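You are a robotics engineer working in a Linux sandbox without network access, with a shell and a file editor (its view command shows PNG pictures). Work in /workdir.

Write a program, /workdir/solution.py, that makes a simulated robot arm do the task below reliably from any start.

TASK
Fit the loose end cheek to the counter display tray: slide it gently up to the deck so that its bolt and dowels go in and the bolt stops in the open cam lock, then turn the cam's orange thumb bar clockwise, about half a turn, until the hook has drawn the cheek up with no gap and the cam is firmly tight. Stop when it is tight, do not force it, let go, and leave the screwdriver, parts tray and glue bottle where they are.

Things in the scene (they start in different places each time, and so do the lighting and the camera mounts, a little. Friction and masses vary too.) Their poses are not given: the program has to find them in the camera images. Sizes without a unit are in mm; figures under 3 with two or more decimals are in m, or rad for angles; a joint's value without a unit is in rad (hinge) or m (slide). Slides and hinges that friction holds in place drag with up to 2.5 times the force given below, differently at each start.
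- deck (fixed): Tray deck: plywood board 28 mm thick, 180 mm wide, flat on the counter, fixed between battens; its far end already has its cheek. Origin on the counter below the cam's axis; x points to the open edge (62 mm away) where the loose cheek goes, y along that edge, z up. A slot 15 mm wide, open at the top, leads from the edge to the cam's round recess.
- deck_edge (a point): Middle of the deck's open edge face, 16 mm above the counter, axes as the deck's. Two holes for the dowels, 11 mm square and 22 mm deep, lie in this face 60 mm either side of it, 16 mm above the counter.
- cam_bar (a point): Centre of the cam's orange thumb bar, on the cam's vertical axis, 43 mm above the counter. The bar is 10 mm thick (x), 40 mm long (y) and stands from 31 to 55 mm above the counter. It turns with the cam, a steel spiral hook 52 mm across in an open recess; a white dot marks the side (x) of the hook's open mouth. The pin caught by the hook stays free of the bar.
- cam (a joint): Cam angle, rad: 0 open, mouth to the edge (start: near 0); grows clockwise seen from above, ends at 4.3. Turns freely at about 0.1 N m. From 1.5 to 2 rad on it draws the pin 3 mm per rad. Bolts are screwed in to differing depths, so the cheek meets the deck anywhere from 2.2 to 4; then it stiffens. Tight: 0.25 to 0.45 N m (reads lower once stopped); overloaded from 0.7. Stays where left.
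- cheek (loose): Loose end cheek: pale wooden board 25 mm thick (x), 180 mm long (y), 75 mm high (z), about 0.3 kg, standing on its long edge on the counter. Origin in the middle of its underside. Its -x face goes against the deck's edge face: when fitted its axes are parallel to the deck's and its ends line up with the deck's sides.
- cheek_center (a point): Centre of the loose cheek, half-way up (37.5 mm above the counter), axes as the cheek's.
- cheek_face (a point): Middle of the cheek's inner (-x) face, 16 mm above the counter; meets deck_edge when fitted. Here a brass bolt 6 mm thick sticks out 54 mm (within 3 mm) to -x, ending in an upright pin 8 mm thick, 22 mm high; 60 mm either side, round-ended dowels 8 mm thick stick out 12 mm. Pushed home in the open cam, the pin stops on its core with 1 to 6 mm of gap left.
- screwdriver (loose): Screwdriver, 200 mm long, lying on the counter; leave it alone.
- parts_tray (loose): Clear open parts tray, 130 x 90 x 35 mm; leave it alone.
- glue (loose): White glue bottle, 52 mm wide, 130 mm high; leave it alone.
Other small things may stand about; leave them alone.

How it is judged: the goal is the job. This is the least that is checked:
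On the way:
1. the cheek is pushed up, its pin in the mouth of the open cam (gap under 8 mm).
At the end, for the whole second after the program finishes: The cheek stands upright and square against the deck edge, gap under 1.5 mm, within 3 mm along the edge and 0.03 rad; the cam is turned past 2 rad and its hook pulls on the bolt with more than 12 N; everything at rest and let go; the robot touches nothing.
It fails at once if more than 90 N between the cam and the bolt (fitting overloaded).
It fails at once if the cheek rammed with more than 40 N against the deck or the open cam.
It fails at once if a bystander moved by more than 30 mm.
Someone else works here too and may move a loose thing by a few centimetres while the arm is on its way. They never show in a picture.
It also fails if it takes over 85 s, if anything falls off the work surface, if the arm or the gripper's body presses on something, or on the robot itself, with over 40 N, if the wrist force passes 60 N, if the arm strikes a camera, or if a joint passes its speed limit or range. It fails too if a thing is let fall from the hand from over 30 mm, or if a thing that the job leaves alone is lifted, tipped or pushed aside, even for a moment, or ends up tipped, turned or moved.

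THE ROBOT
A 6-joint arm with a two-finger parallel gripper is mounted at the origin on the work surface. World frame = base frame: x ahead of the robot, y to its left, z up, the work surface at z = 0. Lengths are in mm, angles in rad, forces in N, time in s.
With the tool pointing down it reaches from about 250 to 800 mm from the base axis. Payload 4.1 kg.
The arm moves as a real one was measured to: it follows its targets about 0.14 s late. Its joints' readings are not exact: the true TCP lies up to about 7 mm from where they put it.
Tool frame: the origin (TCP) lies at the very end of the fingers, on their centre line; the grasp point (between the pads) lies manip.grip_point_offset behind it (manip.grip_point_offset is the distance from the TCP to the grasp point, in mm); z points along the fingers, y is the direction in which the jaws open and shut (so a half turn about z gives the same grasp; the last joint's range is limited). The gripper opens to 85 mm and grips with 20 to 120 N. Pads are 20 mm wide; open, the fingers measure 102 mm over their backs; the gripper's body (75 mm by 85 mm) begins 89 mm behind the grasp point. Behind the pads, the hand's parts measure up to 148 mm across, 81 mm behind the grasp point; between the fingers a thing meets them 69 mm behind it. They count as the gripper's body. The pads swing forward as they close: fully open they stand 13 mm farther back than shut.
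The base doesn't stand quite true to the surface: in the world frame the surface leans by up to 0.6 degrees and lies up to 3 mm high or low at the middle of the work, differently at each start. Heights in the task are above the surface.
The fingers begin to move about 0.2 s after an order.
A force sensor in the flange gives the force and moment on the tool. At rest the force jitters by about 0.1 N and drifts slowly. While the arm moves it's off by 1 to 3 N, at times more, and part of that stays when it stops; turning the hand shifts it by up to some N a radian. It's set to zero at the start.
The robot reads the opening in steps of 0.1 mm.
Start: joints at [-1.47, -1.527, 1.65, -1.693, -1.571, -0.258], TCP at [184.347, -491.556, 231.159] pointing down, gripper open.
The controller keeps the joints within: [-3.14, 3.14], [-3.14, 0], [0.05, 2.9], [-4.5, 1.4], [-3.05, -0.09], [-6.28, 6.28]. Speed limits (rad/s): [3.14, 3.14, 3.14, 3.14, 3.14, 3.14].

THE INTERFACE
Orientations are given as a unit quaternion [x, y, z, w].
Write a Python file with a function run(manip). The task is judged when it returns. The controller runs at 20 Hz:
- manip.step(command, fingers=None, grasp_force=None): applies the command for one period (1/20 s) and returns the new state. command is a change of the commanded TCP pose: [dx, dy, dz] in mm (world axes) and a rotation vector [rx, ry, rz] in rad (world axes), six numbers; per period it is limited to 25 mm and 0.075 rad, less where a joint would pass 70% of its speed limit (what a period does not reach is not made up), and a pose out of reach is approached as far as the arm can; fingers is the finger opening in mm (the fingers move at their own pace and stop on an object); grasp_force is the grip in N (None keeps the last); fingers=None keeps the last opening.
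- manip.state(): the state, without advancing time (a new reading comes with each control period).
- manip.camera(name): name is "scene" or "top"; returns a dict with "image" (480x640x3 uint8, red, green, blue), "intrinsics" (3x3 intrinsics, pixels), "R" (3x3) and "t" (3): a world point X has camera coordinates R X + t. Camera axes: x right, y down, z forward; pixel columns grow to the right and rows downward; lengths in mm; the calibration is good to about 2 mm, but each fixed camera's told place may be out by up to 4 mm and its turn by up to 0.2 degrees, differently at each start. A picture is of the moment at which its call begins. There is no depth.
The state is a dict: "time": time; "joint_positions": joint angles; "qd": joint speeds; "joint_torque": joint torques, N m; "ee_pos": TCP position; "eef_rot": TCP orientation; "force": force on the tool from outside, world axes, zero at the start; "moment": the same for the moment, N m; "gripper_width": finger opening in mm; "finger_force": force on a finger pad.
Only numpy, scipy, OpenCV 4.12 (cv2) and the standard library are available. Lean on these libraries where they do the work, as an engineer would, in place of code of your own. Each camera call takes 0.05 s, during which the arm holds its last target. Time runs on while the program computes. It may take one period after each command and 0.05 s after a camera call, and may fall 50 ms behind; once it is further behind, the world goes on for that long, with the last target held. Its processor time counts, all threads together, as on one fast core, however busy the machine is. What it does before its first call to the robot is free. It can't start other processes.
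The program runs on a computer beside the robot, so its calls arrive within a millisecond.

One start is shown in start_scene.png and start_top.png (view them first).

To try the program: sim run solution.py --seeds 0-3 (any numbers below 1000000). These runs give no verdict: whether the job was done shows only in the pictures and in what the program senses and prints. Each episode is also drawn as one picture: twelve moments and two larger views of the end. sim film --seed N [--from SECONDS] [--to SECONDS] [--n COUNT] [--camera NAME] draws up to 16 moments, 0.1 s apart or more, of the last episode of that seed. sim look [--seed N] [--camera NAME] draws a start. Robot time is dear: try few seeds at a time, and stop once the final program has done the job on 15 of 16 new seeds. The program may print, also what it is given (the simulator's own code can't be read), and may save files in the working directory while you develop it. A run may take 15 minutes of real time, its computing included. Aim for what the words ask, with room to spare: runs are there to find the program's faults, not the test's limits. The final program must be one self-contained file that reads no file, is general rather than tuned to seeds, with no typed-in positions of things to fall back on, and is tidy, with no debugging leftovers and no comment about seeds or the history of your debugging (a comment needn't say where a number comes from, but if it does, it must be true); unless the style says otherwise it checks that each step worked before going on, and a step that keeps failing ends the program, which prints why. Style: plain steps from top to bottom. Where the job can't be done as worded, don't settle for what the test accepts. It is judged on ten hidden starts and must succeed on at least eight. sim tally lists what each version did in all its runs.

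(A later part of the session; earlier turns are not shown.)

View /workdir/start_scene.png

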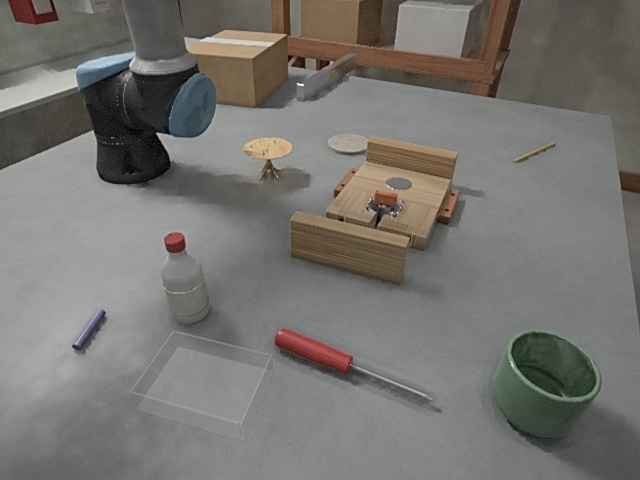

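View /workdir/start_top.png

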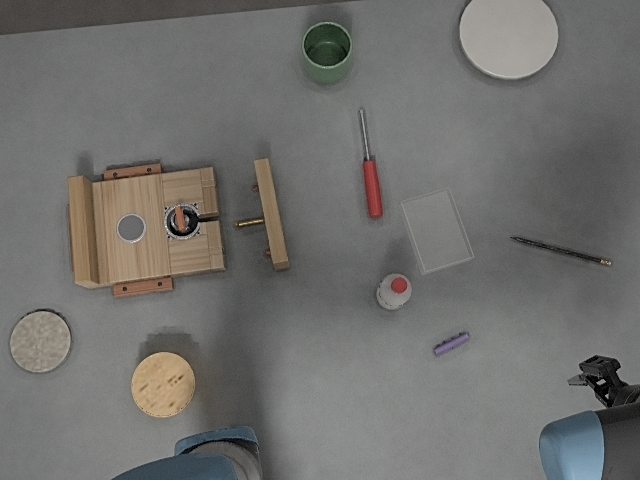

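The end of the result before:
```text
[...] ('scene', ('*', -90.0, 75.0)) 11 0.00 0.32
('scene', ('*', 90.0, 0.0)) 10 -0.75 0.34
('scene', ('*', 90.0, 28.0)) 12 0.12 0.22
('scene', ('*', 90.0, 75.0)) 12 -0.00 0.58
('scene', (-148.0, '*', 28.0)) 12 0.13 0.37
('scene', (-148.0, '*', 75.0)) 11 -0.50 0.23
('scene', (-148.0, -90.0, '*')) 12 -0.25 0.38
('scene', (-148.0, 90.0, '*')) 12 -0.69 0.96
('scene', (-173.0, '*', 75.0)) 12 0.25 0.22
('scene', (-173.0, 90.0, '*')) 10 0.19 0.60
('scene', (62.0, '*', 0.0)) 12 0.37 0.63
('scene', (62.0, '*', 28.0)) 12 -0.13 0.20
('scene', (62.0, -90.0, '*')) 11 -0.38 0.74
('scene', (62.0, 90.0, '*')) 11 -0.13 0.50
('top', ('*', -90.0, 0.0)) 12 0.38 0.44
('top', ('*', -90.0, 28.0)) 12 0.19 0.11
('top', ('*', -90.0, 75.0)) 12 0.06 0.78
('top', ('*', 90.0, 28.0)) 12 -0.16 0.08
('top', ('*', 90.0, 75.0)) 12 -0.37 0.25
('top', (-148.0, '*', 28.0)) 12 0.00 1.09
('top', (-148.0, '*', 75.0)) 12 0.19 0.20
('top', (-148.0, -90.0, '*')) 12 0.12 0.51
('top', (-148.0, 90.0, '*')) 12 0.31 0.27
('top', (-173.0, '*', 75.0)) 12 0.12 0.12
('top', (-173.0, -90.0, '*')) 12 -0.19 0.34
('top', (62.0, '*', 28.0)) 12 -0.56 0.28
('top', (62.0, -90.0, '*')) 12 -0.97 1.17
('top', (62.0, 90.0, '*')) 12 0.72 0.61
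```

```bash
cd /workdir; mkdir -p logs; cat > exp_body.py <<'E'
import pickle
LOG=[];PICS={}
class Arm:
    def __init__(s,m):
        s.m=m; s.state=m.state(); s.pos=np.array(s.state['ee_pos']); s.rot=Rotation.from_quat(s.state['eef_rot'])
        y=s.rot.as_matrix()[:,1]; s.yaw=np.arctan2(y[1],y[0]); s.tag=''
    def step(s,d=(0,0,0),turn=0,fingers=None,force=None):
        s.state=s.m.step([*d,0,0,turn],fingers,force); s.pos=s.pos+d; s.yaw+=turn
        LOG.append(dict(s.state,tag=s.tag,cmd=s.pos.copy(),yaw=s.yaw,fingers=fingers))
    def wait(s,n,**k):
        for _ in range(n): s.step(**k)
    def move(s,p,yaw,speed=250,w=1.2,**k):
        d=np.array(p)-s.pos; t=yaw-s.yaw
        n=int(max(np.linalg.norm(d)/speed*1.57,abs(t)/w*1.57,.4)*20)+1
        for f in np.diff((1-np.cos(np.linspace(0,np.pi,n+1)))/2): s.step(d*f,t*f,**k)
def snap(m,tag):
    PICS[tag]={n:[m.camera(n) for _ in range(2)] for n in ('top','scene')}
    return [make_view(PICS[tag][n]) for n in ('top','scene')]
def run(m):
  try:
    a=Arm(m); V=snap(m,'start')
    p0,s=search_deck(V[0]); pt,_=fit(V[:1],p0,DECK_BOXES,BATTENS,np.array([100,100,.3,1,1e-4,1e-4]))
    D=frame(*pt); yaw=pt[3]; print(pt)
    W=[V[0]._replace(P=V[0].P@D)]
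    c,_=search_cheek(W); c,_=fit(W,c,[CHEEK_BOX],DECK_BOXES,np.array([100,100,.01,1,1e-4,1e-4])); print(c)
    a.tag='go'; a.move(apply(D,(0,0,200)),yaw,fingers=0,force=20); a.wait(10)
    a.tag='dry'; a.move(a.pos,yaw-4.3,w=0.9); a.wait(10); a.move(a.pos,yaw,w=.9); a.wait(10)
    a.tag='down'; a.move(apply(D,(0,0,68)),yaw); a.wait(10); snap(m,'cam')
    f0=a.state['force']; a.tag='touch'
    for i in range(80):
        a.step((0,0,-.4))
        if a.state['force'][2]-f0[2]>5: break
    a.wait(10); zt=a.state['ee_pos'][2]; print('top',zt)
    a.tag='up'; a.move(a.pos+(0,0,10),yaw); a.move(a.pos,yaw+np.pi/2,fingers=66)
    for nm,w0,w1,yw in (('ycent',66,36,yaw+np.pi/2),('xcent',36,6,yaw)):
        a.tag='pre'; a.move(a.pos,yw,fingers=w0); a.move([*a.pos[:2],zt-22],yw); a.wait(10); a.tag=nm
        f0=a.state['force']; u=np.array([np.cos(yw),np.sin(yw),0])
        for i in range(70):
            f=(a.state['force']-f0)@u
            a.step(u*np.clip(f*.02,-.6,.6),fingers=max(w1,w0-i*.6))
        snap(m,nm)
        a.tag='rel'; a.wait(12,fingers=w0); a.move([*a.pos[:2],zt+10],yw)
    D[:3,3]=(*a.pos[:2],zt-55); print(D[:3,3])
    a.tag='cheek'; a.move(a.pos+(0,0,40),yaw,fingers=60)
    a.move(apply(D,(c[0],c[1],100)),yaw+c[3]); a.wait(6); snap(m,'hover')
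    a.move(apply(D,(62+12.5+70,0,100)),yaw); a.wait(6); snap(m,'stage')
    a.move(apply(D,(0,-0,200)),yaw); a.wait(6); snap(m,'end')
  finally:
    pickle.dump((LOG,PICS),open('logs/exp1.pkl','wb'))
E
cat vis.py exp_body.py > exp.py; sim run exp.py --seeds 0
cat > plot.py <<'E'
import pickle,sys,numpy as np,cv2
LOG,PICS=pickle.load(open(sys.argv[1],'rb'))
np.set_printoptions(precision=2,suppress=True,linewidth=220)
st=int(sys.argv[2])
for i,l in enumerate(LOG):
    if l['tag'] in sys.argv[3:] and i%st==0:
        print(l['tag'],'%.2f'%l['time'],'yaw %.2f'%l['yaw'],l['cmd'],l['ee_pos']-l['cmd'],'F',l['force'],'M',np.array2string(l['moment'],precision=3),'w %.1f %.1f'%(l['gripper_width'],l['finger_force']))
E
python3 plot.py logs/exp1.pkl 10 go dry down;python3 plot.py logs/exp1.pkl 1 touch;python3 plot.py logs/exp1.pkl 2 ycent xcent
python3 - <<'E'
import pickle,numpy as np,cv2
LOG,P=pickle.load(open('/workdir/logs/exp1.pkl','rb'))
cv2.imwrite('/workdir/z.png',np.vstack([np.hstack([P[k][n][0]['image'][:,:,::-1] for k in ks]) for ks in (('cam','ycent','xcent'),('hover','stage','end')) for n in ('top','scene')]))
E
```

View /workdir/z.png

```text
seed 0: ran (48.08 s, 0.33 s of it while the program computed)
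  peaks (forces smoothed over 0.04 s; joint_speed as a share of its limit): {'wrist_N': 21.65, 'joint_speed': 0.37}
  printed:
    [ 5.58965395e+02  6.49608566e+01  3.04277770e+00 -1.84436087e+00
      5.87304578e-07  7.78652969e-07]
    [ 1.69384619e+02  2.54223806e+01 -2.51748057e-05  1.01376469e-01
      4.24256462e-07  1.02918876e-07]
    top 54.46244425816247
    [ 5.51308265e+02  6.62740556e+01 -5.37555742e-01]
seed 0 drawn, picture: /workdir/pics/film_13_0.png
1 run
go 0.57 yaw -2.78 [ 184.47 -491.37  231.15] [-0.12 -0.19  0.01] F [ 0.    0.06 -0.2 ] M [-0.005  0.004  0.006] w 85.4 0.0
go 1.07 yaw -2.74 [ 199.61 -468.87  230.01] [-6.05 -9.02  0.43] F [-0.7   0.15  0.04] M [-0.036  0.037  0.002] w 34.5 0.0
go 1.57 yaw -2.65 [ 237.99 -411.87  227.13] [-11.72 -17.65   0.91] F [-1.52  0.16 -0.1 ] M [-0.016  0.055 -0.002] w 0.0 0.0
go 2.08 yaw -2.51 [ 294.42 -328.04  222.89] [-15.73 -23.93   1.25] F [-2.06 -0.23 -0.34] M [-0.015  0.095  0.005] w 0.0 0.0
go 2.58 yaw -2.34 [ 361.27 -228.72  217.88] [-17.64 -27.04   1.41] F [-3.63 -0.43  0.29] M [-0.015  0.12   0.015] w 0.0 0.0
go 3.08 yaw -2.17 [ 429.54 -127.31  212.76] [-17.29 -26.5    1.37] F [-4.16  0.53  0.67] M [-0.018  0.165  0.026] w 0.0 0.0
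go 3.58 yaw -2.02 [489.98 -37.52 208.22] [-14.61 -22.31   1.2 ] F [-5.01 -1.45 -0.29] M [-0.021  0.198  0.028] w 0.0 0.0
go 4.08 yaw -1.91 [534.44  28.53 204.88] [ -9.92 -15.03   0.81] F [-5.53 -1.85  0.58] M [-0.034  0.217  0.041] w 0.0 0.0
go 4.58 yaw -1.85 [556.92  61.93 203.2 ] [-3.84 -5.76  0.29] F [-6.32 -1.56 -0.47] M [-0.055  0.226  0.044] w 0.0 0.0
go 5.08 yaw -1.84 [558.97  64.96 203.04] [-0.01 -0.02 -0.  ] F [-6.56 -2.07 -0.28] M [-0.083  0.243  0.04 ] w 0.0 0.0
dry 5.58 yaw -1.86 [558.97  64.96 203.04] [ 0. -0.  0.] F [-6.58 -1.97 -0.31] M [-0.085  0.248  0.043] w 0.0 0.0
dry 6.08 yaw -1.96 [558.97  64.96 203.04] [ 0. -0.  0.] F [-6.13 -1.26  0.03] M [-0.064  0.231  0.041] w 0.0 0.0
dry 6.58 yaw -2.15 [558.97  64.96 203.04] [ 0. -0.  0.] F [-5.51 -1.05 -0.11] M [-0.039  0.199  0.027] w 0.0 0.0
dry 7.08 yaw -2.42 [558.97  64.96 203.04] [0.   0.   0.01] F [-3.48 -0.2   0.32] M [-0.017  0.141  0.015] w 0.0 0.0
dry 7.58 yaw -2.76 [558.97  64.96 203.04] [0. 0. 0.] F [-0.74  0.35 -0.51] M [-0.015  0.053 -0.003] w 0.0 0.0
dry 8.07 yaw -3.15 [558.97  64.96 203.04] [ 0. -0.  0.] F [ 1.72  0.04 -0.11] M [-0.033 -0.039  0.001] w 0.0 0.0
dry 8.57 yaw -3.57 [558.97  64.96 203.04] [0. 0. 0.] F [ 4.05 -2.8  -0.52] M [-0.1   -0.112  0.002] w 0.0 0.0
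dry 9.07 yaw -4.02 [558.97  64.96 203.04] [-0. -0. -0.] F [ 5.24 -5.86  0.45] M [-0.192 -0.158  0.022] w 0.0 0.0
dry 9.57 yaw -4.46 [558.97  64.96 203.04] [0. 0. 0.] F [ 5.87 -8.64 -0.04] M [-0.312 -0.167  0.04 ] w 0.0 0.0
dry 10.07 yaw -4.88 [558.97  64.96 203.04] [0. 0. 0.] F [  4.36 -10.77   0.02] M [-0.396 -0.134  0.073] w 0.0 0.0
dry 10.57 yaw -5.27 [558.97  64.96 203.04] [ 0. -0. -0.] F [  2.21 -13.72   0.52] M [-0.475 -0.055  0.096] w 0.0 0.0
dry 11.07 yaw -5.60 [558.97  64.96 203.04] [0.01 0.   0.  ] F [ -0.15 -14.34  -0.54] M [-0.507  0.025  0.123] w 0.0 0.0
dry 11.57 yaw -5.86 [558.97  64.96 203.04] [ 0.01 -0.    0.  ] F [ -1.91 -14.54   0.13] M [-0.513  0.086  0.129] w 0.0 0.0
dry 12.07 yaw -6.04 [558.97  64.96 203.04] [ 0. -0. -0.] F [ -3.25 -14.11  -0.15] M [-0.503  0.127  0.138] w 0.0 0.0
dry 12.57 yaw -6.13 [558.97  64.96 203.04] [0. 0. 0.] F [ -4.08 -13.73   0.18] M [-0.492  0.163  0.135] w 0.0 0.0
dry 13.07 yaw -6.14 [558.97  64.96 203.04] [0. 0. 0.] F [ -4.12 -13.95  -0.15] M [-0.488  0.161  0.132] w 0.0 0.0
dry 13.57 yaw -6.13 [558.97  64.96 203.04] [0. 0. 0.] F [ -4.18 -14.08  -0.11] M [-0.485  0.168  0.136] w 0.0 0.0
dry 14.07 yaw -6.04 [558.97  64.96 203.04] [-0.  0.  0.] F [ -3.86 -13.85   0.35] M [-0.497  0.16   0.128] w 0.0 0.0
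dry 14.57 yaw -5.86 [558.97  64.96 203.04] [ 0.01 -0.    0.01] F [ -2.9  -14.72   0.2 ] M [-0.513  0.123  0.127] w 0.0 0.0
dry 15.07 yaw -5.60 [558.97  64.96 203.04] [ 0. -0.  0.] F [ -1.36 -14.41   0.48] M [-0.521  0.062  0.115] w 0.0 0.0
dry 15.57 yaw -5.27 [558.97  64.96 203.04] [ 0.01 -0.    0.  ] F [  1.07 -14.72   0.41] M [-0.503 -0.026  0.118] w 0.0 0.0
dry 16.07 yaw -4.88 [558.97  64.96 203.04] [ 0.01  0.   -0.  ] F [  3.76 -12.75   0.4 ] M [-0.439 -0.097  0.086] w 0.0 0.0
dry 16.57 yaw -4.46 [558.97  64.96 203.04] [0.01 0.   0.  ] F [  4.83 -10.23  -0.  ] M [-0.363 -0.156  0.059] w 0.0 0.0
dry 17.07 yaw -4.02 [558.97  64.96 203.04] [0.   0.   0.01] F [ 6.14 -7.28  0.66] M [-0.248 -0.176  0.035] w 0.0 0.0
dry 17.57 yaw -3.57 [558.97  64.96 203.04] [ 0.01 -0.01  0.01] F [ 4.5  -3.28 -0.75] M [-0.146 -0.143  0.006] w 0.0 0.0
dry 18.07 yaw -3.15 [558.97  64.96 203.04] [0.   0.01 0.01] F [ 2.98 -0.83  0.24] M [-0.064 -0.086 -0.002] w 0.0 0.0
dry 18.57 yaw -2.76 [558.97  64.96 203.04] [ 0.   -0.01  0.  ] F [-0.09  0.04  0.47] M [-0.026  0.007  0.005] w 0.0 0.0
dry 19.07 yaw -2.42 [558.97  64.96 203.04] [0.   0.   0.01] F [-2.65 -0.41 -0.47] M [-0.023  0.096  0.007] w 0.0 0.0
dry 19.57 yaw -2.15 [558.97  64.96 203.04] [0.01 0.01 0.  ] F [-3.82 -0.46  0.08] M [-0.022  0.155  0.021] w 0.0 0.0
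dry 20.07 yaw -1.96 [558.97  64.96 203.04] [ 0. -0. -0.] F [-5.35 -0.91 -0.23] M [-0.044  0.216  0.031] w 0.0 0.0
dry 20.57 yaw -1.86 [558.97  64.96 203.04] [0.   0.01 0.  ] F [-5.96 -1.88 -0.05] M [-0.071  0.23   0.034] w 0.0 0.0
dry 21.07 yaw -1.84 [558.97  64.96 203.04] [0.01 0.01 0.  ] F [-6.39 -1.86 -0.19] M [-0.082  0.248  0.045] w 0.0 0.0
down 21.57 yaw -1.84 [558.97  64.96 185.82] [ 0.19 -0.01 13.24] F [-6.61 -1.16  0.88] M [-0.079  0.232  0.038] w 0.0 0.0
down 22.07 yaw -1.84 [558.97  64.96  80.93] [ 0.27 -0.03 23.61] F [-6.26 -2.33  0.29] M [-0.063  0.235  0.042] w 0.0 0.0
down 22.57 yaw -1.84 [558.97  64.96  71.04] [-0.01  0.    0.06] F [-6.46 -1.44  0.33] M [-0.067  0.237  0.042] w 0.0 0.0
touch 22.98 yaw -1.84 [558.97  64.96  70.64] [0.  0.  0.4] F [-6.22 -1.38  0.35] M [-0.066  0.236  0.043] w 0.0 0.0
touch 23.02 yaw -1.84 [558.97  64.96  70.24] [0.02 0.   0.72] F [-6.39 -1.51  0.38] M [-0.069  0.238  0.041] w 0.0 0.0
touch 23.07 yaw -1.84 [558.97  64.96  69.84] [ 0.02 -0.    0.89] F [-6.31 -1.89  0.54] M [-0.075  0.234  0.042] w 0.0 0.0
touch 23.12 yaw -1.84 [558.97  64.96  69.44] [0.01 0.   0.97] F [-6.5  -1.71  0.59] M [-0.072  0.238  0.038] w 0.0 0.0
touch 23.18 yaw -1.84 [558.97  64.96  69.04] [0.01 0.   1.01] F [-6.66 -1.58  0.14] M [-0.059  0.236  0.045] w 0.0 0.0
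touch 23.23 yaw -1.84 [558.97  64.96  68.64] [0.01 0.   1.04] F [-6.74 -1.31  0.27] M [-0.07   0.241  0.044] w 0.0 0.0
touch 23.27 yaw -1.84 [558.97  64.96  68.24] [0.   0.   1.04] F [-6.54 -1.46  0.09] M [-0.068  0.24   0.038] w 0.0 0.0
touch 23.32 yaw -1.84 [558.97  64.96  67.84] [0.01 0.   1.05] F [-6.55 -1.52  0.19] M [-0.066  0.238  0.04 ] w 0.0 0.0
touch 23.38 yaw -1.84 [558.97  64.96  67.44] [0.01 0.   1.06] F [-6.43 -1.43  0.15] M [-0.061  0.236  0.045] w 0.0 0.0
touch 23.43 yaw -1.84 [558.97  64.96  67.04] [0.   0.   1.06] F [-6.24 -1.58  0.32] M [-0.064  0.237  0.043] w 0.0 0.0
touch 23.48 yaw -1.84 [558.97  64.96  66.64] [0.01 0.01 1.06] F [-6.39 -1.86  0.21] M [-0.066  0.24   0.043] w 0.0 0.0
touch 23.52 yaw -1.84 [558.97  64.96  66.24] [0.01 0.   1.06] F [-6.39 -1.39  0.2 ] M [-0.065  0.243  0.046] w 0.0 0.0
touch 23.57 yaw -1.84 [558.97  64.96  65.84] [ 0.   -0.    1.06] F [-6.22 -1.66  0.27] M [-0.072  0.244  0.038] w 0.0 0.0
touch 23.62 yaw -1.84 [558.97  64.96  65.44] [0.   0.01 1.05] F [-6.19 -1.88  0.12] M [-0.073  0.233  0.046] w 0.0 0.0
touch 23.68 yaw -1.84 [558.97  64.96  65.04] [-0.    0.    1.05] F [-6.92 -1.97  0.36] M [-0.076  0.243  0.047] w 0.0 0.0
touch 23.73 yaw -1.84 [558.97  64.96  64.64] [0.01 0.   1.06] F [-6.57 -1.91  0.4 ] M [-0.077  0.237  0.048] w 0.0 0.0
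touch 23.77 yaw -1.84 [558.97  64.96  64.24] [ 0.01 -0.    1.06] F [-6.42 -1.64  0.48] M [-0.077  0.244  0.038] w 0.0 0.0
touch 23.82 yaw -1.84 [558.97  64.96  63.84] [ 0.01 -0.01  1.06] F [-6.04 -1.74  0.43] M [-0.071  0.238  0.043] w 0.0 0.0
touch 23.88 yaw -1.84 [558.97  64.96  63.44] [0.   0.   1.06] F [-6.4  -1.81  0.7 ] M [-0.085  0.247  0.046] w 0.0 0.0
touch 23.93 yaw -1.84 [558.97  64.96  63.04] [0.01 0.   1.05] F [-6.28 -1.97  0.02] M [-0.069  0.243  0.036] w 0.0 0.0
touch 23.98 yaw -1.84 [558.97  64.96  62.64] [ 0.01 -0.    1.06] F [-6.42 -1.97  0.01] M [-0.078  0.245  0.045] w 0.0 0.0
touch 24.02 yaw -1.84 [558.97  64.96  62.24] [0.01 0.01 1.06] F [-6.51 -1.48 -0.06] M [-0.076  0.231  0.039] w 0.0 0.0
touch 24.07 yaw -1.84 [558.97  64.96  61.84] [0.01 0.01 1.05] F [-6.25 -1.46 -0.49] M [-0.071  0.239  0.043] w 0.0 0.0
touch 24.12 yaw -1.84 [558.97  64.96  61.44] [ 0.01 -0.    1.06] F [-6.15 -1.79 -0.14] M [-0.074  0.237  0.048] w 0.0 0.0
touch 24.18 yaw -1.84 [558.97  64.96  61.04] [0.01 0.   1.05] F [-6.33 -1.67  0.14] M [-0.074  0.241  0.044] w 0.0 0.0
touch 24.23 yaw -1.84 [558.97  64.96  60.64] [0.01 0.   1.06] F [-5.95 -1.78  0.44] M [-0.079  0.234  0.036] w 0.0 0.0
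touch 24.27 yaw -1.84 [558.97  64.96  60.24] [0.01 0.   1.05] F [-6.12 -1.83  0.19] M [-0.069  0.237  0.038] w 0.0 0.0
touch 24.32 yaw -1.84 [558.97  64.96  59.84] [0.   0.   1.05] F [-6.23 -1.93  0.59] M [-0.073  0.234  0.038] w 0.0 0.0
touch 24.38 yaw -1.84 [558.97  64.96  59.44] [-0.    0.    1.05] F [-6.32 -1.78  0.18] M [-0.077  0.234  0.037] w 0.0 0.0
touch 24.43 yaw -1.84 [558.97  64.96  59.04] [0.   0.   1.05] F [-6.23 -2.03  0.57] M [-0.08   0.239  0.034] w 0.0 0.0
touch 24.48 yaw -1.84 [558.97  64.96  58.64] [ 0.   -0.    1.05] F [-6.63 -1.95  0.3 ] M [-0.072  0.238  0.04 ] w 0.0 0.0
touch 24.52 yaw -1.84 [558.97  64.96  58.24] [-0.    0.    1.05] F [-6.52 -2.    0.43] M [-0.07   0.241  0.046] w 0.0 0.0
touch 24.57 yaw -1.84 [558.97  64.96  57.84] [0.   0.   1.06] F [-6.29 -1.7   0.25] M [-0.059  0.243  0.033] w 0.0 0.0
touch 24.62 yaw -1.84 [558.97  64.96  57.44] [0.   0.   1.05] F [-6.16 -1.67  0.49] M [-0.065  0.234  0.045] w 0.0 0.0
touch 24.68 yaw -1.84 [558.97  64.96  57.04] [0.   0.   1.05] F [-6.35 -1.56  0.47] M [-0.063  0.241  0.046] w 0.0 0.0
touch 24.73 yaw -1.84 [558.97  64.96  56.64] [0.   0.   1.06] F [-7.11 -1.48  0.31] M [-0.069  0.247  0.049] w 0.0 0.0
touch 24.77 yaw -1.84 [558.97  64.96  56.24] [0.01 0.   1.06] F [-6.86 -1.56  0.4 ] M [-0.06   0.244  0.043] w 0.0 0.0
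touch 24.82 yaw -1.84 [558.97  64.96  55.84] [0.   0.   1.05] F [-6.58 -1.47  0.01] M [-0.058  0.246  0.043] w 0.0 0.0
touch 24.88 yaw -1.84 [558.97  64.96  55.44] [0.01 0.   1.06] F [-6.69 -1.48  0.3 ] M [-0.064  0.254  0.039] w 0.0 0.0
touch 24.93 yaw -1.84 [558.97  64.96  55.04] [0.   0.   1.05] F [-6.7  -1.51  0.2 ] M [-0.066  0.24   0.044] w 0.0 0.0
touch 24.98 yaw -1.84 [558.97  64.96  54.64] [0.   0.01 1.06] F [-6.42 -1.83  0.21] M [-0.063  0.236  0.046] w 0.0 0.0
touch 25.02 yaw -1.84 [558.97  64.96  54.24] [0.   0.01 1.05] F [-6.31 -1.78  0.04] M [-0.07   0.239  0.043] w 0.0 0.0
touch 25.07 yaw -1.84 [558.97  64.96  53.84] [ 0.   -0.    1.05] F [-6.36 -1.8   0.3 ] M [-0.069  0.241  0.047] w 0.0 0.1
touch 25.12 yaw -1.84 [558.97  64.96  53.44] [ 0.1  -0.    1.23] F [-9.5  -1.49  8.41] M [0.028 1.204 0.038] w 0.0 4.1
touch 25.18 yaw -1.84 [558.97  64.96  53.44] [ 0.17 -0.01  1.1 ] F [-12.    -1.35  13.66] M [0.073 1.969 0.036] w 0.0 6.8
touch 25.23 yaw -1.84 [558.97  64.96  53.44] [ 0.23 -0.    1.06] F [-13.36  -1.21  16.4 ] M [0.092 2.436 0.043] w 0.0 8.2
touch 25.27 yaw -1.84 [558.97  64.96  53.44] [0.26 0.   1.04] F [-14.18  -1.12  17.64] M [0.092 2.639 0.035] w 0.0 8.7
touch 25.32 yaw -1.84 [558.97  64.96  53.44] [ 0.26 -0.    1.03] F [-14.48  -0.98  18.01] M [0.091 2.726 0.041] w 0.0 8.9
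touch 25.38 yaw -1.84 [558.97  64.96  53.44] [ 0.27 -0.    1.02] F [-14.51  -1.17  18.17] M [0.094 2.766 0.033] w 0.0 9.0
touch 25.43 yaw -1.84 [558.97  64.96  53.44] [ 0.28 -0.01  1.03] F [-14.71  -1.13  17.99] M [0.098 2.784 0.038] w 0.0 9.0
touch 25.48 yaw -1.84 [558.97  64.96  53.44] [0.27 0.   1.02] F [-14.54  -0.97  18.15] M [0.091 2.799 0.034] w 0.0 9.1
touch 25.52 yaw -1.84 [558.97  64.96  53.44] [0.27 0.   1.02] F [-14.55  -1.11  18.14] M [0.091 2.8   0.026] w 0.0 9.1
touch 25.57 yaw -1.84 [558.97  64.96  53.44] [ 0.28 -0.    1.03] F [-14.74  -1.08  18.37] M [0.092 2.801 0.034] w 0.0 9.1
touch 25.62 yaw -1.84 [558.97  64.96  53.44] [ 0.27 -0.    1.02] F [-14.68  -1.29  18.33] M [0.087 2.802 0.035] w 0.0 9.1
ycent 29.68 yaw -0.27 [558.97  64.96  32.46] [-0.    0.01 -0.  ] F [ -6.79 -12.1    0.15] M [-0.422  0.252  0.127] w 66.0 0.0
ycent 29.77 yaw -0.27 [558.97  64.96  32.46] [-0. -0. -0.] F [ -6.81 -11.98   0.24] M [-0.424  0.249  0.131] w 66.0 0.0
ycent 29.88 yaw -0.27 [558.97  64.96  32.46] [-0. -0. -0.] F [ -6.73 -11.83   0.18] M [-0.427  0.253  0.131] w 65.4 0.0
ycent 29.98 yaw -0.27 [558.97  64.96  32.46] [ 0. -0. -0.] F [ -6.73 -11.84   0.24] M [-0.428  0.254  0.131] w 64.2 0.0
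ycent 30.07 yaw -0.27 [558.97  64.96  32.46] [ 0. -0.  0.] F [ -6.62 -12.02   0.2 ] M [-0.427  0.25   0.13 ] w 63.1 0.0
ycent 30.18 yaw -0.27 [558.97  64.96  32.46] [ 0.01 -0.    0.01] F [ -6.62 -11.98   0.12] M [-0.421  0.254  0.13 ] w 61.8 0.0
ycent 30.27 yaw -0.27 [558.98  64.96  32.46] [0.   0.01 0.  ] F [ -6.67 -12.05   0.37] M [-0.428  0.258  0.126] w 60.6 0.0
ycent 30.38 yaw -0.27 [558.98  64.96  32.46] [ 0.01 -0.    0.  ] F [ -6.63 -12.     0.23] M [-0.419  0.25   0.122] w 59.5 0.0
ycent 30.48 yaw -0.27 [558.98  64.96  32.46] [0. 0. 0.] F [ -6.79 -12.06   0.02] M [-0.423  0.25   0.125] w 58.3 0.0
ycent 30.57 yaw -0.27 [558.98  64.96  32.46] [-0.    0.01  0.  ] F [ -6.79 -12.18   0.11] M [-0.42   0.255  0.138] w 57.0 0.0
ycent 30.68 yaw -0.27 [558.98  64.96  32.46] [-0.04  0.03 -0.01] F [ -7.63 -11.92   0.92] M [-0.363  0.55   0.123] w 55.8 0.5
ycent 30.77 yaw -0.27 [558.92  64.97  32.46] [-0.24  0.1  -0.06] F [-10.95 -10.99   3.9 ] M [-0.158  1.634  0.12 ] w 54.7 2.2
ycent 30.88 yaw -0.27 [558.72  65.03  32.46] [-0.36  0.17 -0.08] F [-14.36 -10.57   6.77] M [0.063 2.707 0.12 ] w 53.5 3.9
ycent 30.98 yaw -0.27 [558.39  65.12  32.46] [-0.41  0.22 -0.08] F [-17.52 -10.19   9.5 ] M [0.234 3.614 0.117] w 52.3 5.4
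ycent 31.07 yaw -0.27 [557.96  65.24  32.46] [-0.41  0.25 -0.08] F [-19.31  -9.75  11.16] M [0.365 4.232 0.116] w 51.2 6.4
ycent 31.18 yaw -0.27 [557.46  65.38  32.46] [-0.42  0.28 -0.09] F [-20.2   -9.1   11.97] M [0.462 4.574 0.116] w 50.0 7.0
ycent 31.27 yaw -0.27 [556.93  65.53  32.46] [-0.42  0.3  -0.09] F [-20.64  -8.87  12.03] M [0.537 4.759 0.114] w 48.7 7.3
ycent 31.38 yaw -0.27 [556.37  65.69  32.46] [-0.41  0.32 -0.09] F [-21.09  -8.95  12.29] M [0.58  4.858 0.109] w 47.6 7.5
ycent 31.48 yaw -0.27 [555.81  65.85  32.46] [-0.41  0.33 -0.1 ] F [-21.22  -8.66  12.64] M [0.625 4.907 0.105] w 46.4 7.6
ycent 31.57 yaw -0.27 [555.23  66.01  32.46] [-0.41  0.34 -0.1 ] F [-21.61  -8.85  12.63] M [0.658 4.929 0.105] w 45.2 7.6
ycent 31.68 yaw -0.27 [554.65  66.17  32.46] [-0.41  0.35 -0.12] F [-21.28  -8.53  12.32] M [0.674 4.873 0.099] w 43.9 7.6
ycent 31.77 yaw -0.27 [554.06  66.34  32.46] [-0.39  0.36 -0.07] F [-21.55  -8.53  13.25] M [0.688 4.99  0.097] w 42.8 7.8
ycent 31.88 yaw -0.27 [553.48  66.5   32.46] [-0.39  0.35 -0.09] F [-21.29  -8.43  12.75] M [0.707 4.902 0.093] w 41.6 7.7
ycent 31.98 yaw -0.27 [552.91  66.66  32.46] [-0.38  0.36 -0.06] F [-21.81  -8.51  13.41] M [0.711 5.028 0.093] w 40.5 7.9
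ycent 32.08 yaw -0.27 [552.34  66.82  32.46] [-0.12  0.29  0.07] F [-18.47  -8.9   12.02] M [0.548 4.079 0.078] w 39.3 16.5
ycent 32.17 yaw -0.27 [551.92  66.94  32.46] [0.09 0.22 0.14] F [-14.09  -9.71   8.76] M [0.341 2.699 0.077] w 39.1 19.1
ycent 32.27 yaw -0.27 [551.66  67.01  32.46] [0.19 0.18 0.17] F [-10.49 -10.18   5.83] M [0.192 1.62  0.091] w 39.1 19.4
ycent 32.38 yaw -0.27 [551.53  67.05  32.46] [0.22 0.16 0.2 ] F [ -8.09 -10.47   4.3 ] M [0.107 0.908 0.096] w 39.0 19.6
ycent 32.48 yaw -0.27 [551.48  67.06  32.46] [0.2  0.16 0.21] F [ -6.68 -10.57   3.59] M [0.061 0.521 0.1  ] w 39.0 19.7
ycent 32.58 yaw -0.27 [551.48  67.06  32.46] [0.18 0.16 0.21] F [ -6.09 -10.67   3.09] M [0.043 0.361 0.101] w 39.0 19.8
ycent 32.67 yaw -0.27 [551.49  67.06  32.46] [0.17 0.17 0.22] F [ -5.94 -10.7    2.87] M [0.036 0.324 0.113] w 39.0 19.8
ycent 32.77 yaw -0.27 [551.5   67.05  32.46] [0.16 0.17 0.21] F [ -6.03 -10.63   3.21] M [0.045 0.343 0.114] w 39.0 19.8
ycent 32.88 yaw -0.27 [551.51  67.05  32.46] [0.15 0.17 0.22] F [ -6.1  -10.71   3.07] M [0.054 0.359 0.109] w 39.0 19.8
ycent 32.98 yaw -0.27 [551.52  67.05  32.46] [0.15 0.18 0.22] F [ -6.33 -10.56   3.23] M [0.049 0.397 0.112] w 39.0 19.8
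ycent 33.08 yaw -0.27 [551.53  67.05  32.46] [0.14 0.17 0.21] F [ -6.18 -10.65   3.25] M [0.047 0.413 0.106] w 39.0 19.8
xcent 37.48 yaw -1.84 [551.53  67.05  32.46] [ 0.01 -0.01  0.01] F [-6.14 -1.83  0.18] M [-0.076  0.236  0.04 ] w 36.0 0.0
xcent 37.58 yaw -1.84 [551.53  67.05  32.46] [-0.    0.   -0.01] F [-6.38 -1.86  0.29] M [-0.073  0.234  0.042] w 36.0 0.0
xcent 37.67 yaw -1.84 [551.52  67.04  32.46] [0.   0.01 0.  ] F [-6.31 -1.87  0.34] M [-0.078  0.236  0.041] w 35.4 0.0
xcent 37.77 yaw -1.84 [551.52  67.04  32.46] [0.   0.01 0.  ] F [-6.36 -1.87  0.28] M [-0.079  0.235  0.038] w 34.2 0.0
xcent 37.88 yaw -1.84 [551.52  67.04  32.46] [ 0. -0. -0.] F [-6.33 -1.91  0.23] M [-0.074  0.239  0.037] w 33.1 0.0
xcent 37.98 yaw -1.84 [551.52  67.03  32.46] [ 0. -0.  0.] F [-6.37 -1.99  0.4 ] M [-0.076  0.231  0.04 ] w 31.8 0.0
xcent 38.08 yaw -1.84 [551.52  67.02  32.46] [0.01 0.   0.  ] F [-6.43 -1.72  0.34] M [-0.08   0.237  0.041] w 30.6 0.0
xcent 38.17 yaw -1.84 [551.52  67.02  32.46] [ 0.01  0.   -0.  ] F [-6.29 -2.04  0.23] M [-0.075  0.236  0.039] w 29.4 0.0
xcent 38.27 yaw -1.84 [551.52  67.01  32.46] [0.01 0.   0.01] F [-6.4  -1.96  0.14] M [-0.074  0.228  0.048] w 28.3 0.0
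xcent 38.38 yaw -1.84 [551.52  67.01  32.46] [ 0.01  0.   -0.  ] F [-6.3  -1.99  0.09] M [-0.072  0.24   0.046] w 27.0 0.0
xcent 38.48 yaw -1.84 [551.51  67.01  32.46] [ 0.   -0.01  0.  ] F [-6.24 -1.93  0.39] M [-0.075  0.238  0.047] w 25.8 0.0
xcent 38.58 yaw -1.84 [551.51  67.01  32.46] [0.01 0.   0.01] F [-6.23 -1.9   0.37] M [-0.076  0.236  0.041] w 24.7 0.0
xcent 38.67 yaw -1.84 [551.51  67.    32.46] [0.01 0.   0.  ] F [-6.35 -1.82  0.32] M [-0.077  0.236  0.046] w 23.5 0.0
xcent 38.77 yaw -1.84 [551.51  67.    32.46] [0. 0. 0.] F [-6.38 -1.94  0.36] M [-0.077  0.244  0.042] w 22.2 0.0
xcent 38.88 yaw -1.84 [551.51  67.    32.46] [0.01 0.   0.  ] F [-6.33 -1.81  0.23] M [-0.075  0.228  0.042] w 21.0 0.0
xcent 38.98 yaw -1.84 [551.51  67.    32.46] [ 0.01  0.   -0.  ] F [-6.39 -1.86  0.18] M [-0.066  0.235  0.033] w 19.9 0.0
xcent 39.08 yaw -1.84 [551.51  67.    32.46] [-0.    0.01 -0.  ] F [-6.16 -1.92  0.21] M [-0.077  0.239  0.048] w 18.6 0.0
xcent 39.17 yaw -1.84 [551.51  67.    32.46] [0. 0. 0.] F [-6.3  -1.83  0.25] M [-0.073  0.239  0.039] w 17.4 0.0
xcent 39.27 yaw -1.84 [551.51  67.    32.46] [0.01 0.01 0.  ] F [-6.35 -1.81  0.23] M [-0.074  0.228  0.042] w 16.2 0.0
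xcent 39.38 yaw -1.84 [551.51  67.    32.46] [0.01 0.01 0.  ] F [-6.43 -1.77  0.42] M [-0.069  0.232  0.039] w 15.1 0.0
xcent 39.48 yaw -1.84 [551.51  67.    32.46] [-0.   -0.09  0.  ] F [-6.82 -2.65  0.58] M [-0.365  0.331  0.022] w 13.8 0.5
xcent 39.58 yaw -1.84 [551.49  66.93  32.46] [-0.05 -0.33  0.  ] F [-7.69 -5.03  0.92] M [-1.105  0.684 -0.008] w 12.6 1.9
xcent 39.67 yaw -1.84 [551.45  66.79  32.46] [-0.04 -0.35  0.03] F [-8.61 -5.36  2.35] M [-1.187  0.897 -0.131] w 11.6 8.6
xcent 39.77 yaw -1.84 [551.41  66.64  32.46] [-0.01 -0.26  0.07] F [-7.54 -5.15  1.98] M [-1.082  0.557 -0.158] w 10.6 13.7
xcent 39.88 yaw -1.84 [551.37  66.51  32.46] [ 0.13 -0.23  0.11] F [-4.98 -4.78  0.14] M [-0.986 -0.157 -0.165] w 9.4 18.0
xcent 39.98 yaw -1.84 [551.35  66.42  32.46] [ 0.22 -0.21  0.11] F [-5.07 -3.87  0.11] M [-0.7   -0.154 -0.133] w 9.1 19.0
xcent 40.08 yaw -1.84 [551.33  66.37  32.46] [ 0.24 -0.18  0.11] F [-5.16 -3.3   0.11] M [-0.551 -0.225 -0.131] w 9.1 18.9
xcent 40.17 yaw -1.84 [551.32  66.33  32.46] [ 0.24 -0.16  0.11] F [-4.57 -2.9   0.13] M [-0.459 -0.284 -0.131] w 9.1 18.9
xcent 40.27 yaw -1.84 [551.32  66.31  32.46] [ 0.23 -0.15  0.11] F [-4.44 -2.86 -0.12] M [-0.388 -0.313 -0.13 ] w 9.1 18.9
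xcent 40.38 yaw -1.84 [551.31  66.29  32.46] [ 0.23 -0.15  0.11] F [-4.51 -2.74 -0.25] M [-0.353 -0.34  -0.13 ] w 9.1 18.9
xcent 40.48 yaw -1.84 [551.31  66.28  32.46] [ 0.24 -0.15  0.11] F [-4.52 -2.64 -0.17] M [-0.322 -0.352 -0.132] w 9.1 19.0
xcent 40.58 yaw -1.84 [551.31  66.27  32.46] [ 0.24 -0.14  0.11] F [-4.12 -2.47 -0.05] M [-0.299 -0.367 -0.128] w 9.1 19.0
xcent 40.67 yaw -1.84 [551.31  66.27  32.46] [ 0.23 -0.14  0.11] F [-4.48 -2.37 -0.41] M [-0.297 -0.365 -0.133] w 9.1 19.0
xcent 40.77 yaw -1.84 [551.31  66.27  32.46] [ 0.23 -0.14  0.11] F [-4.3  -2.39 -0.02] M [-0.291 -0.369 -0.138] w 9.1 19.0
xcent 40.88 yaw -1.84 [551.31  66.27  32.46] [ 0.23 -0.14  0.12] F [-4.62 -2.35 -0.04] M [-0.288 -0.368 -0.135] w 9.1 19.0
```

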